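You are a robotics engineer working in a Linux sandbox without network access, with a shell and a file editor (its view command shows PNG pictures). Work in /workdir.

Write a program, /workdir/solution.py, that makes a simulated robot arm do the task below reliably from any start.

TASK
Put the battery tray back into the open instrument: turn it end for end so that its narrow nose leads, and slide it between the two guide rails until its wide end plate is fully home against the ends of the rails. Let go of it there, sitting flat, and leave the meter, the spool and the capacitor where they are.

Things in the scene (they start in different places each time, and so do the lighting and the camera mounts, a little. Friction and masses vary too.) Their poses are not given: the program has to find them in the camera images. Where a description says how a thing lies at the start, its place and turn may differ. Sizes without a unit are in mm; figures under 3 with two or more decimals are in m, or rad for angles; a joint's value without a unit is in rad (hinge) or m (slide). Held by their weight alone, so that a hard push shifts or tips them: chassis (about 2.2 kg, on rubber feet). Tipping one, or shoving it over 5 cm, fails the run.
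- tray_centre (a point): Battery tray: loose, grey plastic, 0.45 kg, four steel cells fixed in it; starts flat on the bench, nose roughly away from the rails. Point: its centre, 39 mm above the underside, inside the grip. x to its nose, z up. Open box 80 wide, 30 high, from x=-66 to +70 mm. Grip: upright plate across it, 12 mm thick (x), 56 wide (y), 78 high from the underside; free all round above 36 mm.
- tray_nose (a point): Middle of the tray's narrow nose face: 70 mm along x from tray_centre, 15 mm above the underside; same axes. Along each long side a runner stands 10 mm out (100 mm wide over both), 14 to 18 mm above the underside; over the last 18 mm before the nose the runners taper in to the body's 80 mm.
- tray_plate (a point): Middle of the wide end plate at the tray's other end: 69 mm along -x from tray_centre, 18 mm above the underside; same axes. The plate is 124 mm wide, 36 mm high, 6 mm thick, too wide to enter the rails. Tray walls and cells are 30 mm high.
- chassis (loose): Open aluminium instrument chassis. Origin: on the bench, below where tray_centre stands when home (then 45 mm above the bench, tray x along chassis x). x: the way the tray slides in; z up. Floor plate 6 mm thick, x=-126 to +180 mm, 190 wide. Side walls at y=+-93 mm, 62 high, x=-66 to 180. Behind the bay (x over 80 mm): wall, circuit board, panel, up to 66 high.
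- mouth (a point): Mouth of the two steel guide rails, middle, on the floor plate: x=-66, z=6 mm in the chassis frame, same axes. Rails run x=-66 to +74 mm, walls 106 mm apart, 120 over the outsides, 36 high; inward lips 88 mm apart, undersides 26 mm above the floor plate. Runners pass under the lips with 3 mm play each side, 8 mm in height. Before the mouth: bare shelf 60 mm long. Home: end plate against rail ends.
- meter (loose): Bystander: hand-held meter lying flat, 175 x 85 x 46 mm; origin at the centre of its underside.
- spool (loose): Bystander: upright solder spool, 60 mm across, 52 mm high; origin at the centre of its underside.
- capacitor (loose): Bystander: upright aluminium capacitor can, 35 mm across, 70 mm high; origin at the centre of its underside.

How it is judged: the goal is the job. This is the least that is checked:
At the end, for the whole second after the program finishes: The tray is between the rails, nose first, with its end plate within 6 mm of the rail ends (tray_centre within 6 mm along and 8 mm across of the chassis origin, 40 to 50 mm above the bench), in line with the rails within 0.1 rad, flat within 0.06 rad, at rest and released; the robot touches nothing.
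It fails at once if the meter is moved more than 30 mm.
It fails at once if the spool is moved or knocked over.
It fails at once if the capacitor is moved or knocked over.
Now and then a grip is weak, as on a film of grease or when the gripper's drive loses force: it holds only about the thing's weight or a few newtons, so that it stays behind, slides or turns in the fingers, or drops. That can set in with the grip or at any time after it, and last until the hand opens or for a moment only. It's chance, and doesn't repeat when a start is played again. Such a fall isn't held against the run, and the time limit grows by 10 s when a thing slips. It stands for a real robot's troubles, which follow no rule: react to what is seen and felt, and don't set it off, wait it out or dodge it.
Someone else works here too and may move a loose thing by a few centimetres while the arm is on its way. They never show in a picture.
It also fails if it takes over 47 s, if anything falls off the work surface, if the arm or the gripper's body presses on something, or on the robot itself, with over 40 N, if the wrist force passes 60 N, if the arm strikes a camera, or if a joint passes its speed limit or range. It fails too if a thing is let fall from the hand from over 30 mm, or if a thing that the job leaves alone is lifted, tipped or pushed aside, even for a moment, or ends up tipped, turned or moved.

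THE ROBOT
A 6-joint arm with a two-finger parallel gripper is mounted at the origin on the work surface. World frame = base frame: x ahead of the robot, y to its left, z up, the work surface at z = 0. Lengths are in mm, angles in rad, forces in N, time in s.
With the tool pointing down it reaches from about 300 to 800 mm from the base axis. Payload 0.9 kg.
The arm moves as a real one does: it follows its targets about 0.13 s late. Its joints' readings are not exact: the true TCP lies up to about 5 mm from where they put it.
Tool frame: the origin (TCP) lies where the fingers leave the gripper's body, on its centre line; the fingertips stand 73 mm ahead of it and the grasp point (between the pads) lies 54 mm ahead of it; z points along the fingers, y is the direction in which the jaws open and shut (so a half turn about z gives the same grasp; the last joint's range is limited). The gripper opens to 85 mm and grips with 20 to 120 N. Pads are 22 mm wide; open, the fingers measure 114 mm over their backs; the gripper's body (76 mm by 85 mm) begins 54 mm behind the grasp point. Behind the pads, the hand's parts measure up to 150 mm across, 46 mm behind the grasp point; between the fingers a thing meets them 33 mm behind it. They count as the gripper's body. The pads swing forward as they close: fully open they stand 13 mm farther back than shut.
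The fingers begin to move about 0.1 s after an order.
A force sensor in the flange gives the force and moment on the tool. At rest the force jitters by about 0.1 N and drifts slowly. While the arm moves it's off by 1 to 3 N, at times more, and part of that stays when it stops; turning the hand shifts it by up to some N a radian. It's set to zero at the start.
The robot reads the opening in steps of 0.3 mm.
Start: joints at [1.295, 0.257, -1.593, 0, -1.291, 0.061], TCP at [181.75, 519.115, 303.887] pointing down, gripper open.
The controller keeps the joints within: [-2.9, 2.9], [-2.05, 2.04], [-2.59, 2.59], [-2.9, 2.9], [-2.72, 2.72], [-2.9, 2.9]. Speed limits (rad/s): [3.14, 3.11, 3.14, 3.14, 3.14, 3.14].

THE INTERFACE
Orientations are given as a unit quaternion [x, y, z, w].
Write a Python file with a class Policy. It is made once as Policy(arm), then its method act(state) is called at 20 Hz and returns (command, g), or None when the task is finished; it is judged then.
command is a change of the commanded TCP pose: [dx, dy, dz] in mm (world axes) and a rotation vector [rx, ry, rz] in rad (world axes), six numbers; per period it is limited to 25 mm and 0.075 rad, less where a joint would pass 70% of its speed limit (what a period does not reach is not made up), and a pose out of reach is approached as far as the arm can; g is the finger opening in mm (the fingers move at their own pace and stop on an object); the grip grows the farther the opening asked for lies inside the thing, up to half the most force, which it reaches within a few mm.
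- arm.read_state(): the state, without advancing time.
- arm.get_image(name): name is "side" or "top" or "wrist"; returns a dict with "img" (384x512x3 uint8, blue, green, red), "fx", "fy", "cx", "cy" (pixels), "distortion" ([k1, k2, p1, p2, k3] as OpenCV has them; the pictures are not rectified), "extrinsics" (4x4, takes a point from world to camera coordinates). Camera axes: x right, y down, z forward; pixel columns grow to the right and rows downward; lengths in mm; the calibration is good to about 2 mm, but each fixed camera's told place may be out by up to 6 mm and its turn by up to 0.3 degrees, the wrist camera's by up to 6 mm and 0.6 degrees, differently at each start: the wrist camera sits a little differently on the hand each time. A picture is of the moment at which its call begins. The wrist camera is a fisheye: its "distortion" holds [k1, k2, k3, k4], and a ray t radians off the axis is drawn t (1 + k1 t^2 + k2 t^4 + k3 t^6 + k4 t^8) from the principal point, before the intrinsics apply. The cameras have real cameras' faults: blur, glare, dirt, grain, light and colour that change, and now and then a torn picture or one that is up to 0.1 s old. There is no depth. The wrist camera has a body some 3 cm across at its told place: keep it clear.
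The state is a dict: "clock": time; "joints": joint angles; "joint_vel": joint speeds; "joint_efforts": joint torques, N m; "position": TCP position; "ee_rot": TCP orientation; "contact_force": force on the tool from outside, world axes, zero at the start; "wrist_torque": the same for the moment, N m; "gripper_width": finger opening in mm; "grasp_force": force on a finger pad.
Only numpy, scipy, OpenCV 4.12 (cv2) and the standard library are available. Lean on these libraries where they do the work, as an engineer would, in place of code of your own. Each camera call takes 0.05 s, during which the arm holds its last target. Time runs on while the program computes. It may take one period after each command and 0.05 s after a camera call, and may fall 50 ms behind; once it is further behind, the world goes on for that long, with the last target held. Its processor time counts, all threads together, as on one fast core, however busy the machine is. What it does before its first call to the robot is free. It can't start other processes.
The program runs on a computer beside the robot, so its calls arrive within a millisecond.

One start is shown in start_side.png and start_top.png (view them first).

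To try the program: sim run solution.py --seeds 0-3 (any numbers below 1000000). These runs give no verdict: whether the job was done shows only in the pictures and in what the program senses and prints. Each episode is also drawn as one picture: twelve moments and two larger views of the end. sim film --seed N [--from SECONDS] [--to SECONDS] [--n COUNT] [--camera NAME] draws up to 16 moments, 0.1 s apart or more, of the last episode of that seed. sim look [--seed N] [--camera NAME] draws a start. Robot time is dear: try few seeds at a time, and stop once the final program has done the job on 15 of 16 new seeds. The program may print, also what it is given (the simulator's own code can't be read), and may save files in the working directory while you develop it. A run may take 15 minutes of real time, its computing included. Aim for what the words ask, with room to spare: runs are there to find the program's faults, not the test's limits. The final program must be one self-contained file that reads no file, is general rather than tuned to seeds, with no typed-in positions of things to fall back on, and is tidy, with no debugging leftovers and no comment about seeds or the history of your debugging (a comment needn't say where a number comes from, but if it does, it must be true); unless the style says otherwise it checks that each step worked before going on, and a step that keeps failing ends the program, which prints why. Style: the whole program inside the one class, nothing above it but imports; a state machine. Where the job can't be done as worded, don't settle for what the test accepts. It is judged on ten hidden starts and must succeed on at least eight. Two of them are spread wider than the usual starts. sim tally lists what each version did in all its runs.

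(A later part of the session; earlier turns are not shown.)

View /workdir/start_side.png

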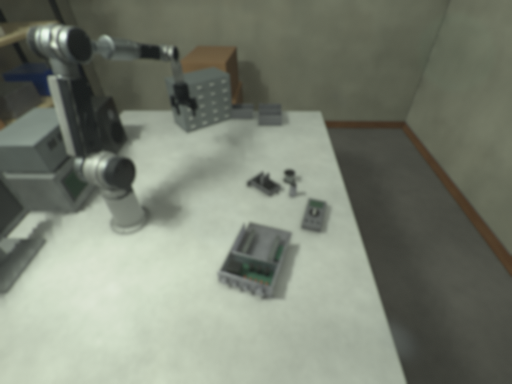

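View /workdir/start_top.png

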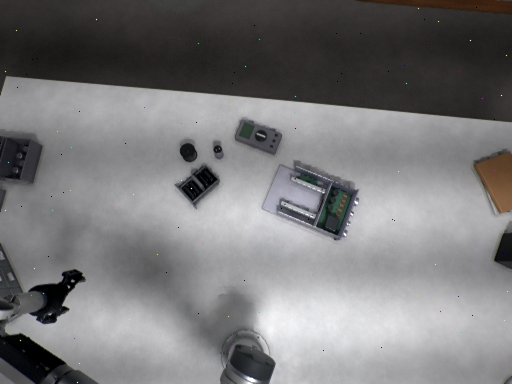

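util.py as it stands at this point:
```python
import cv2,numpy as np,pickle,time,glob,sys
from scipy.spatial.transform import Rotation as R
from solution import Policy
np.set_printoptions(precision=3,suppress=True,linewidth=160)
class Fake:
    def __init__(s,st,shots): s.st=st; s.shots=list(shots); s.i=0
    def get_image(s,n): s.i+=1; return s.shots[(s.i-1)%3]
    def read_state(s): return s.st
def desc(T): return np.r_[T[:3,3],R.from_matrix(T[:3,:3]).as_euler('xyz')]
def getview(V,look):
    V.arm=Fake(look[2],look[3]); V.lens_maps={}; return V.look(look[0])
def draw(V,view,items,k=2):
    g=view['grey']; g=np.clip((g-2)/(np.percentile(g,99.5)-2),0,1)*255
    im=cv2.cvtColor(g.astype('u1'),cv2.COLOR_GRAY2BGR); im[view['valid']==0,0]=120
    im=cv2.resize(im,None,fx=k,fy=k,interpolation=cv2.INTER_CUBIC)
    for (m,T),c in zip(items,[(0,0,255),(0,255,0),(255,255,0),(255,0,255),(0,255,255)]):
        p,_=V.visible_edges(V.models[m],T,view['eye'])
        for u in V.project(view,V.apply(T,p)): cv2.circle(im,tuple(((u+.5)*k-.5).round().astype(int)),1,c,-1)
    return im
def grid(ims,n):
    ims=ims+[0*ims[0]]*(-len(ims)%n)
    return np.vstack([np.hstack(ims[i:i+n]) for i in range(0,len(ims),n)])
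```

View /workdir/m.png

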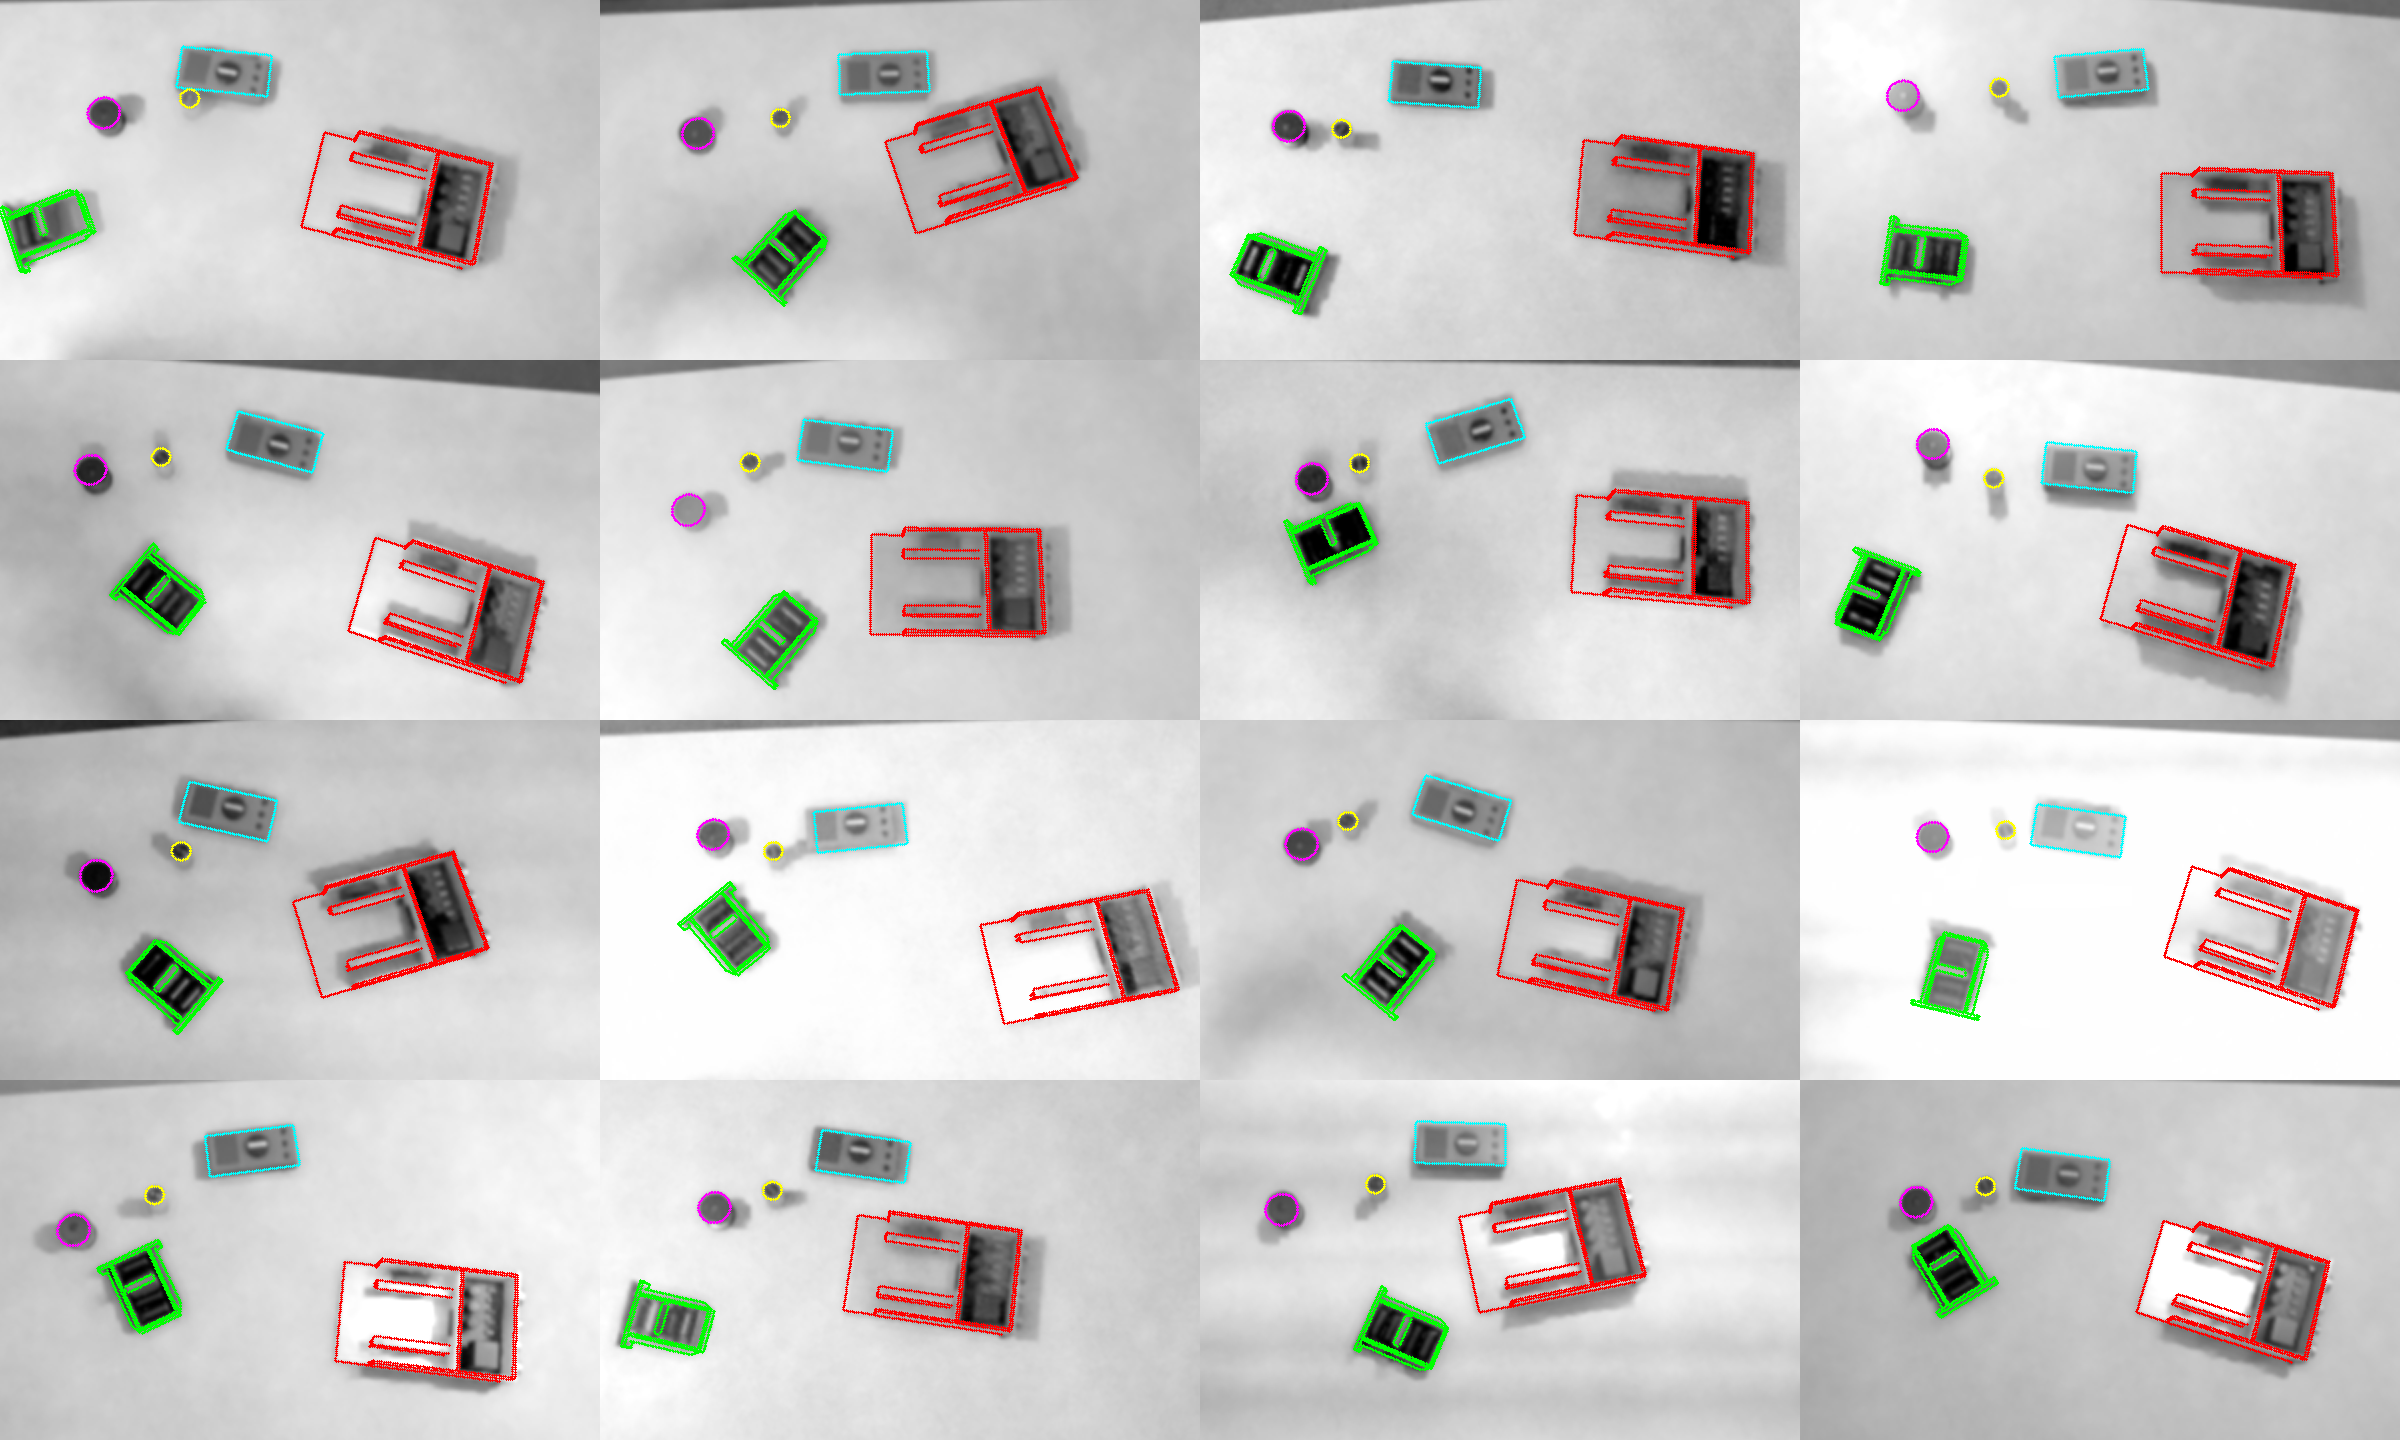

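```bash
cd /workdir; cat > go.sh <<'E'
cat solution.py devtail.py > dev.py; sim run dev.py --seeds $1 | tee -a runs.log | tee last.log
if [ -n "$2" ]; then for k in $(grep -oP 'key \K\d+' last.log); do echo == $k; cat data/run_$k.txt; done; fi
E
bash go.sh 1 v
```

```text
seed 1: ran (34.01 s, 1.06 s of it while the program computed)
  peaks (forces smoothed over 0.04 s; joint_speed as a share of its limit): {'wrist_N': 16.39, 'joint_speed': 0.3}
  printed:
    6.6 s, lift: the tray did not come up with the hand
    16.3 s, align: the tray has slipped in the fingers
    The tray is home, 0.8 mm from the rail ends.
    key 571354
seed 1 drawn, picture: /workdir/pics/film_18_1.png
1 run
== 571354
0.15 {'chassis': (0.67, [631.0, -179.0], -1.308), 'tray': (0.72, [477.0, 165.0], -0.765), 'meter': (0.67, [820.0, -35.0], 1.567), 'spool': (0.9, [707.0, 324.0], -0.04), 'capacitor': (0.94, [725.0, 165.0], 0.08)}
0.15 -> inspect
2.30   fit tray 0.77 [475.2, 152.0, -1.2, -0.008, 0.012, -0.758] rel tool [-11.0, 8.2, 227.5] 0.35s
2.30 -> grasp
3.65   fit tray 0.77 [475.5, 151.4, -1.1, -0.008, 0.005, -0.757] rel tool [-1.0, -0.0, 171.8] 0.04s
4.85   fit tray 0.75 [476.7, 152.3, -0.5, 0.025, 0.009, -0.758] rel tool [0.7, -0.0, 117.2] 0.04s
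5.60   fit tray 0.66 [477.4, 151.8, -2.9, 0.033, 0.027, -0.761] rel tool [0.5, 0.7, 119.7] 0.03s
5.60 -> lift
6.60   fit tray 0.77 [473.9, 154.2, 17.0, 0.024, -0.046, -0.746] rel tool [0.7, -3.2, 117.1] 0.03s
6.60 -> set_down
8.60 -> inspect
10.15   fit tray 0.79 [472.4, 154.1, -1.0, -0.012, -0.019, -0.752] rel tool [-1.5, -4.6, 226.3] 0.34s
10.15 -> grasp
11.47   fit tray 0.78 [472.8, 154.1, -0.9, -0.006, 0.006, -0.756] rel tool [-0.8, 1.4, 171.6] 0.04s
12.67   fit tray 0.74 [473.8, 154.7, -0.5, 0.021, 0.009, -0.757] rel tool [0.4, 0.2, 117.1] 0.04s
13.42   fit tray 0.77 [471.6, 157.3, -0.3, 0.021, -0.03, -0.748] rel tool [0.5, -3.6, 117.1] 0.04s
13.42 -> lift
14.42   fit tray 0.77 [471.0, 156.8, 17.1, 0.022, -0.046, -0.746] rel tool [0.6, -3.2, 117.0] 0.03s
14.42 -> carry
14.57   plan [[473.26, 154.16, 134.0, 0.81], [473.26, 154.16, 134.0, 0.81], [473.26, 154.16, 134.0, 0.81], [587.4, -7.56, 134.0, 0.25]]
16.19 {'chassis': (0.67, [634.0, -179.0], -1.308), 'tray': (0.72, [477.0, 165.0], -0.765), 'meter': (0.67, [814.0, -38.0], 1.567), 'spool': (0.9, [707.0, 324.0], -0.04), 'capacitor': (0.94, [725.0, 165.0], 0.08)}
16.19 -> align
16.34   fit tray 0.70 [586.5, -3.5, 17.2, 0.015, 0.013, -1.32] rel tool [-0.0, -3.9, 117.8] 0.03s
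16.34 -> set_down
17.94 -> inspect
19.44   fit tray 0.70 [585.7, -3.8, 0.7, -0.012, 0.009, -1.325] rel tool [-1.6, -0.6, 224.7] 0.29s
19.44 -> grasp
20.68   fit tray 0.69 [586.3, -4.3, 1.5, -0.004, -0.012, -1.321] rel tool [-0.6, 0.4, 172.7] 0.04s
21.88   fit tray 0.65 [586.7, -5.1, 1.1, 0.003, -0.019, -1.322] rel tool [-0.3, 1.7, 119.1] 0.03s
22.62   fit tray 0.68 [586.3, -2.0, 2.6, -0.006, -0.023, -1.324] rel tool [-0.3, -1.5, 117.8] 0.04s
22.62 -> lift
23.57   fit tray 0.69 [585.4, -0.3, 15.1, 0.012, -0.003, -1.321] rel tool [0.2, -2.9, 118.8] 0.03s
23.57 -> carry
23.73   plan [[586.39, -3.57, 133.96, 0.25], [586.39, -3.57, 133.96, 0.25], [586.39, -3.57, 133.96, 0.25], [587.74, -7.51, 133.96, 0.26]]
24.43 {'chassis': (0.67, [634.0, -179.0], -1.308), 'tray': (0.72, [477.0, 165.0], -0.765), 'meter': (0.67, [805.0, -35.0], 1.567), 'spool': (0.9, [707.0, 324.0], -0.04), 'capacitor': (0.94, [728.0, 168.0], 0.08)}
24.43 -> align
24.58   fit tray 0.67 [588.0, -4.0, 17.6, 0.016, -0.001, -1.31] rel tool [0.3, -3.0, 118.6] 0.03s
24.58   fit chassis 0.53 [633.3, -189.7, -1.5, -0.003, 0.001, -1.297] rel tool [-191.1, 6.7, 18.8, 0.019, -0.002, -0.013] 0.17s
25.95   fit tray 0.70 [593.6, -49.5, 6.3, 0.026, -0.006, -1.295] rel tool [0.8, -2.8, 118.8] 0.03s
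25.95   fit chassis 0.54 [633.1, -189.7, -1.4, -0.004, 0.002, -1.297] rel tool [-145.7, -0.3, 7.4, 0.031, -0.008, 0.002] 0.06s
26.35 -> insert
30.75 -> release
31.55 -> verify
32.65   fit tray 0.65 [631.2, -189.2, 5.3, -0.001, 0.012, -1.301] rel tool [-0.1, -7.1, 199.7] 0.04s
32.65   fit chassis 0.55 [631.9, -188.3, -1.5, -0.004, -0.007, -1.302] rel tool [0.8, -1.0, 6.8, 0.003, 0.019, 0.001] 0.06s
32.65 -> done
```

```bash
cd /workdir; cat > show.py <<'E'
from util import *
L=pickle.load(open(f'data/run_{sys.argv[1]}.pkl','rb'));V=Policy(None);ims=[]
print([(i,l[1],round(l[2]['clock'],1)) for i,l in enumerate(L['looks'])])
for i in map(int,sys.argv[2].split(',')):
    v=getview(V,L['looks'][i])
    ims.append(draw(V,v,[(f[1],f[4][1]) for f in L['fits'] if f[0]==i],2)[60:860,100:1340])
cv2.imwrite('m.png',grid(ims,2))
E
python3 show.py 571354 3,5,20,21
cat > plot.py <<'E'
from util import *
L=pickle.load(open(f'data/run_{sys.argv[1]}.pkl','rb'))
a,b=float(sys.argv[2]),float(sys.argv[3]);k=int(sys.argv[4]) if len(sys.argv)>4 else 1
for n,s,t in L['ticks'][::k]:
    if a<=s['clock']<=b: print('%.2f'%s['clock'],n,s['position'].round(1),(t[:3]-s['position']).round(1),'F',s['contact_force'].round(1),'M',s['wrist_torque'].round(2),'w %.1f g %.0f'%(s['gripper_width'],s['grasp_force']))
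E
python3 plot.py 571354 26.2 31.8 2; python3 plot.py 571354 12.6 16.3 2
```

View /workdir/m.png

```text
[(0, 'survey', 0.1), (1, 'inspect', 2.3), (2, 'grasp', 3.6), (3, 'grasp', 4.8), (4, 'grasp', 5.6), (5, 'lift', 6.6), (6, 'inspect', 10.2), (7, 'grasp', 11.5), (8, 'grasp', 12.7), (9, 'grasp', 13.4), (10, 'lift', 14.4), (11, 'carry', 14.6), (12, 'align', 16.3), (13, 'inspect', 19.4), (14, 'grasp', 20.7), (15, 'grasp', 21.9), (16, 'grasp', 22.6), (17, 'lift', 23.6), (18, 'carry', 23.7), (19, 'align', 24.6), (20, 'align', 25.9), (21, 'verify', 32.6)]
26.25 align [594.4 -52.4 125.8] [-0.6 -0.2  0.9] F [-2.6  0.4 -5.7] M [-0.02 -0.01 -0.  ] w 11.2 g 58
26.35 insert [594.  -52.4 125.9] [-0.2 -0.6  0.9] F [-2.9  0.1 -5.5] M [-0.01  0.05 -0.  ] w 11.2 g 58
26.45 insert [593.9 -52.4 125.9] [ 0.6 -2.5  0.9] F [-3.3 -0.  -5.5] M [-0.01  0.04 -0.  ] w 11.2 g 58
26.55 insert [594.1 -53.  126.3] [ 1.  -4.3  0.4] F [-3.5 -0.4 -5.7] M [ 0.01  0.04 -0.  ] w 11.2 g 58
26.65 insert [594.9 -55.1 127.3] [ 0.8 -4.6 -0.5] F [-3.4 -0.3 -4.5] M [-0.01  0.03 -0.01] w 11.2 g 58
26.75 insert [595.8 -57.7 128.4] [ 0.7 -4.4 -1.6] F [-4.1 -0.5 -5.3] M [-0.02  0.03 -0.  ] w 11.2 g 58
26.85 insert [596.7 -60.3 129.2] [ 0.5 -4.2 -2.5] F [-3.9 -0.1 -4.6] M [-0.02  0.02 -0.01] w 11.2 g 58
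26.95 insert [597.2 -62.8 128.8] [ 0.6 -4.2 -2. ] F [-3.6  0.4 -5.3] M [-0.01  0.06 -0.01] w 11.2 g 58
27.05 insert [597.6 -65.2 128. ] [ 0.9 -4.2 -1.3] F [-3.6  0.6 -4.6] M [-0.01  0.03  0.01] w 11.2 g 58
27.15 insert [598.2 -67.6 127.6] [ 1.  -4.2 -0.9] F [-3.2 -0.9 -5.4] M [-0.02  0.05 -0.02] w 11.2 g 58
27.25 insert [598.8 -70.  127.4] [ 1.  -4.2 -0.7] F [-3.5  0.1 -5.2] M [-0.02  0.04 -0.  ] w 11.2 g 58
27.35 insert [599.5 -72.4 127.4] [ 1.  -4.2 -0.6] F [-3.7  0.2 -4.8] M [-0.02  0.03  0.01] w 11.2 g 58
27.45 insert [600.2 -74.7 127.3] [ 1.  -4.3 -0.6] F [-3.3  0.4 -6. ] M [-0.02  0.04 -0.  ] w 11.2 g 58
27.55 insert [600.8 -77.2 127.3] [ 1.  -4.3 -0.6] F [-3.3 -0.3 -5.1] M [-0.01  0.03 -0.  ] w 11.2 g 58
27.65 insert [601.5 -79.6 127.3] [ 1.  -4.3 -0.5] F [-3.4 -0.1 -5.4] M [-0.01  0.03 -0.  ] w 11.2 g 58
27.75 insert [602.2 -82.  127.3] [ 1.2 -4.6 -0.5] F [-3.8  0.6 -4.7] M [-0.01  0.03  0.  ] w 11.2 g 58
27.85 insert [602.9 -84.5 127.3] [ 1.7 -6.5 -0.5] F [-3.5  0.8 -5.1] M [0.   0.04 0.  ] w 11.2 g 58
27.95 insert [603.8 -87.8 127.3] [ 2.3 -9.  -0.6] F [-3.7  0.2 -5.5] M [0.02 0.04 0.02] w 11.2 g 58
28.05 insert [605.2 -92.6 127.4] [  2.8 -11.   -0.6] F [-2.8  0.3 -5.4] M [ 0.01  0.04 -0.  ] w 11.2 g 58
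28.15 insert [607.  -98.8 127.3] [  3.  -11.4  -0.6] F [-3.   1.  -5.2] M [-0.01  0.02 -0.01] w 11.2 g 58
28.25 insert [ 608.8 -105.7  127.3] [  3.  -11.4  -0.5] F [-3.3 -0.4 -5. ] M [-0.02  0.03 -0.  ] w 11.2 g 58
28.35 insert [ 610.7 -112.5  127.2] [  3.1 -11.3  -0.5] F [-2.5 -0.4 -5.1] M [-0.02  0.02 -0.  ] w 11.2 g 58
28.45 insert [ 612.5 -119.2  127.2] [  3.1 -11.3  -0.5] F [-3.3 -0.4 -5.2] M [-0.02  0.03 -0.01] w 11.2 g 58
28.55 insert [ 614.5 -125.9  127.2] [  3.1 -11.4  -0.5] F [-3.2 -0.7 -5.1] M [-0.01  0.03 -0.  ] w 11.2 g 58
28.65 insert [ 616.3 -132.6  127.3] [  3.1 -11.4  -0.5] F [-4.  -0.8 -4.7] M [-0.02  0.04 -0.  ] w 11.2 g 58
28.75 insert [ 618.2 -139.3  127.3] [  3.1 -11.4  -0.5] F [-3.8 -0.3 -4.6] M [-0.02  0.04 -0.01] w 11.2 g 58
28.85 insert [ 620.1 -146.   127.3] [  3.  -11.5  -0.5] F [-3.5 -0.  -5.1] M [-0.02  0.04  0.01] w 11.2 g 58
28.95 insert [ 622.  -152.8  127.3] [  3.  -11.5  -0.5] F [-3.5  0.3 -5.3] M [-0.01  0.04 -0.  ] w 11.2 g 58
29.05 insert [ 623.9 -159.5  127.3] [  3.1 -11.5  -0.5] F [-2.4  0.5 -5.8] M [-0.01  0.03  0.01] w 11.2 g 58
29.15 insert [ 625.8 -166.2  127.3] [  3.  -11.2  -0.5] F [-3.1  0.4 -5.4] M [-0.01  0.02  0.01] w 11.2 g 58
29.25 insert [ 627.7 -172.9  127.2] [ 2.4 -9.2 -0.5] F [-4.2  0.4 -5.7] M [-0.02  0.03 -0.  ] w 11.2 g 58
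29.35 insert [ 629.3 -178.8  127.2] [ 1.6 -6.2 -0.4] F [-3.4 -0.5 -5. ] M [-0.05  0.02 -0.  ] w 11.2 g 58
29.45 insert [ 630.3 -182.9  127.1] [ 1.  -3.6 -0.4] F [-3.2 -0.3 -5.1] M [-0.05  0.02 -0.  ] w 11.2 g 58
29.55 insert [ 631.  -185.2  127.1] [ 0.6 -2.1 -0.4] F [-2.8  0.3 -4.8] M [-0.04  0.02  0.  ] w 11.2 g 58
29.65 insert [ 631.4 -186.4  127.3] [ 0.4 -1.8 -0.5] F [-3.3 -0.1 -5.1] M [-0.02  0.02  0.  ] w 11.2 g 58
29.75 insert [ 631.7 -187.2  127.4] [ 0.3 -1.9 -0.6] F [-3.4 -0.2 -5. ] M [-0.02  0.03 -0.  ] w 11.2 g 58
29.85 insert [ 632.  -188.   127.4] [ 0.3 -1.9 -0.6] F [-3.1 -0.1 -5.3] M [-0.01  0.03 -0.01] w 11.2 g 58
29.95 insert [ 632.2 -188.9  127.3] [ 0.3 -1.8 -0.6] F [-3.   0.2 -5.5] M [-0.02  0.04  0.  ] w 11.2 g 58
30.05 insert [ 632.4 -189.9  127.3] [ 0.3 -1.8 -0.6] F [-4.  -0.2 -4.7] M [-0.02  0.03  0.  ] w 11.2 g 58
30.15 insert [ 632.7 -190.8  127.3] [ 0.3 -1.7 -0.6] F [-4.   0.1 -4.7] M [-0.01  0.02  0.01] w 11.2 g 58
30.25 insert [ 632.9 -191.7  127.3] [ 0.3 -1.7 -0.5] F [-3.6  0.9 -5. ] M [0.   0.02 0.  ] w 11.2 g 58
30.35 insert [ 633.  -192.5  127.2] [ 0.5 -1.7 -0.5] F [-3.6  2.1 -5.3] M [ 0.42  0.1  -0.11] w 11.2 g 58
30.45 insert [ 633.1 -192.8  127. ] [ 0.7 -2.3 -0.3] F [-3.4  6.2 -5.3] M [ 1.25  0.16 -0.16] w 11.2 g 58
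30.55 insert [ 633.2 -193.1  126.9] [-0.   0.1  0.1] F [-4.2  8.1 -4.7] M [ 1.71  0.27 -0.19] w 11.2 g 58
30.65 insert [ 633.2 -193.2  126.8] [-0.1  0.2  0.2] F [-4.3  8.5 -4.1] M [ 1.85  0.33 -0.19] w 11.2 g 59
30.75 release [ 633.2 -193.2  126.8] [-0.1  0.2 -0.5] F [-4.7  8.5 -4.6] M [ 1.86  0.33 -0.2 ] w 11.2 g 59
30.85 release [ 633.2 -193.2  126.7] [-0.1  0.2 -1.8] F [-4.5  8.  -3.9] M [ 1.8   0.32 -0.2 ] w 11.2 g 59
30.95 release [ 633.1 -193.2  126. ] [ 0.1  0.3 -2.6] F [-4.   6.2 -4.2] M [ 1.47  0.31 -0.2 ] w 11.2 g 59
31.05 release [ 632.8 -193.4  124.9] [ 0.3  0.4 -2.8] F [-4.9  5.9 -4.4] M [ 1.41  0.38 -0.2 ] w 11.2 g 59
31.15 release [ 632.9 -193.5  123.8] [0. 0. 0.] F [-6.4  5.1 -0.9] M [ 1.45  0.62 -0.18] w 11.2 g 59
31.25 release [ 632.9 -193.8  123.4] [-0.1  0.3  0.4] F [-5.9  7.5 -0.7] M [ 2.02  0.45 -0.19] w 11.2 g 59
31.35 release [ 633.3 -194.6  123.6] [-0.4  1.1  0.2] F [-3.   0.   0.7] M [ 0.01 -0.01 -0.01] w 17.0 g 0
31.45 release [ 633.4 -195.7  123.7] [-0.6  2.2  0. ] F [-3.8 -0.4  0.7] M [ 0.    0.01 -0.01] w 31.8 g 0
31.55 verify [ 633.5 -196.   123.7] [-0.7  2.5  0.2] F [-3.5 -0.4  0.5] M [ 0.01  0.01 -0.01] w 46.9 g 0
31.65 verify [ 633.7 -196.   123.7] [-0.8  2.5  3.7] F [-3.9 -0.   0.7] M [ 0.  0. -0.] w 59.7 g 0
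31.75 verify [ 633.7 -196.   124. ] [-0.8  2.5 15. ] F [-3.8 -0.4 -0.3] M [ 0.    0.02 -0.  ] w 60.0 g 0
12.77 grasp [473.4 154.5 116.6] [-0.1 -0.3 -0.6] F [-1.9 -0.2  1.3] M [ 0.02 -0.01  0.01] w 60.0 g 0
12.87 grasp [473.4 154.5 116.6] [-0.2 -0.3 -0.6] F [-1.8 -0.1  1. ] M [ 0.01 -0.01  0.01] w 46.9 g 0
12.97 grasp [473.4 154.4 116.6] [-0.2 -0.3 -0.6] F [-1.7  0.   1. ] M [ 0.01 -0.01  0.01] w 31.8 g 0
13.07 grasp [473.6 154.4 116.7] [-0.3 -0.3 -0.7] F [-0.8 -0.1  2.7] M [-0.1  -0.24  0.02] w 16.7 g 1
13.17 grasp [473.7 154.4 116.8] [-0.5 -0.3 -0.8] F [-2.5  1.9 12.6] M [0.46 0.31 0.03] w 11.2 g 62
13.27 lift [473.7 154.4 116.8] [-0.5 -0.3 -0.8] F [-2.4  1.8 12.4] M [0.46 0.33 0.03] w 11.2 g 62
13.52 lift [473.7 154.4 116.8] [-0.5 -0.3  0.3] F [-2.5  1.8 12.7] M [0.46 0.32 0.03] w 11.2 g 62
13.62 lift [473.7 154.4 116.8] [-0.5 -0.3  3.9] F [-2.4  1.5 12.4] M [0.46 0.32 0.03] w 11.2 g 62
13.72 lift [473.5 154.3 116.8] [-0.2 -0.2  9.8] F [-0.9 -0.1 -2.8] M [ 0.16 -0.08 -0.02] w 11.2 g 60
13.82 lift [471.4 153.5 119.1] [ 1.8  0.7 12.4] F [-0.4 -0.9 -6.8] M [-0.03  0.05  0.  ] w 11.2 g 59
13.92 lift [470.5 153.1 124.7] [2.8 1.  9. ] F [-2.1 -0.4 -5.8] M [-0.06  0.08  0.01] w 11.2 g 59
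14.02 lift [471.7 153.6 130.5] [1.5 0.5 3.5] F [-0.8 -0.8 -5.4] M [-0.01 -0.01  0.  ] w 11.2 g 59
14.12 lift [472.6 154.  133.3] [0.6 0.2 0.7] F [-1.  -0.3 -5.2] M [-0.02 -0.    0.01] w 11.2 g 59
14.22 lift [472.8 154.1 133.8] [0.5 0.1 0.2] F [-1.  -0.3 -5.7] M [-0.03  0.    0.  ] w 11.2 g 59
14.74 carry [473.3 154.3 134.5] [-0.1 -0.1 -0.5] F [-1.6 -0.4 -5.2] M [-0.02  0.01  0.01] w 11.2 g 59
14.84 carry [473.4 154.3 134.6] [ 0.6 -1.1 -0.6] F [-1.4 -0.2 -5.3] M [-0.02  0.01  0.01] w 11.2 g 59
14.94 carry [473.5 154.3 134.7] [ 4.9 -7.4 -0.7] F [-2.2  0.1 -5.8] M [0.01 0.05 0.02] w 11.2 g 59
15.04 carry [475.6 151.8 135.8] [ 12.6 -18.8  -1.8] F [-2.6  0.6 -5.9] M [0.09 0.14 0.02] w 11.2 g 59
15.14 carry [482.6 143.3 137.5] [ 19.1 -29.5  -3.5] F [-2.2  0.3 -4.6] M [0.12 0.1  0.02] w 11.2 g 59
15.24 carry [493.8 127.6 137.4] [ 22.3 -34.   -3.4] F [-1.9  0.4 -5.9] M [0.04 0.08 0.02] w 11.2 g 59
15.34 carry [507.3 108.  137.1] [ 23.  -34.7  -3.1] F [-2.1 -1.  -6.3] M [-0.02  0.03  0.01] w 11.2 g 59
15.44 carry [521.6  87.6 137. ] [ 23.  -34.5  -3. ] F [-2.2 -0.9 -4. ] M [-0.02  0.02  0.01] w 11.2 g 59
15.54 carry [535.8  67.2 137. ] [ 23.  -34.3  -3. ] F [-3.5 -0.  -5.4] M [-0.03  0.04  0.01] w 11.2 g 59
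15.64 carry [550.1  46.9 137. ] [ 22.4 -33.3  -3. ] F [-4.  -0.5 -6.3] M [-0.03  0.03  0.01] w 11.2 g 59
15.74 carry [564.1  26.8 137.1] [ 18.2 -27.1  -3.1] F [-3.4  1.3 -6.6] M [-0.06  0.01  0.01] w 11.2 g 59
15.84 carry [576.3   9.1 136.8] [ 10.5 -15.7  -2.8] F [-3.1 -1.9 -5.8] M [-0.14 -0.04 -0.01] w 11.2 g 59
15.94 carry [584.   -2.6 136.1] [ 3.4 -4.9 -2.1] F [-1.6 -1.9 -4.9] M [-0.16 -0.06 -0.01] w 11.2 g 59
16.04 carry [586.7  -7.  135.2] [ 0.7 -0.6 -1.2] F [-3.9 -0.9 -5.4] M [-0.1  -0.01 -0.01] w 11.2 g 59
16.14 carry [587.2  -7.3 135.1] [ 0.2 -0.3 -1.1] F [-3.9 -0.7 -5. ] M [-0.05  0.03 -0.01] w 11.2 g 59
```

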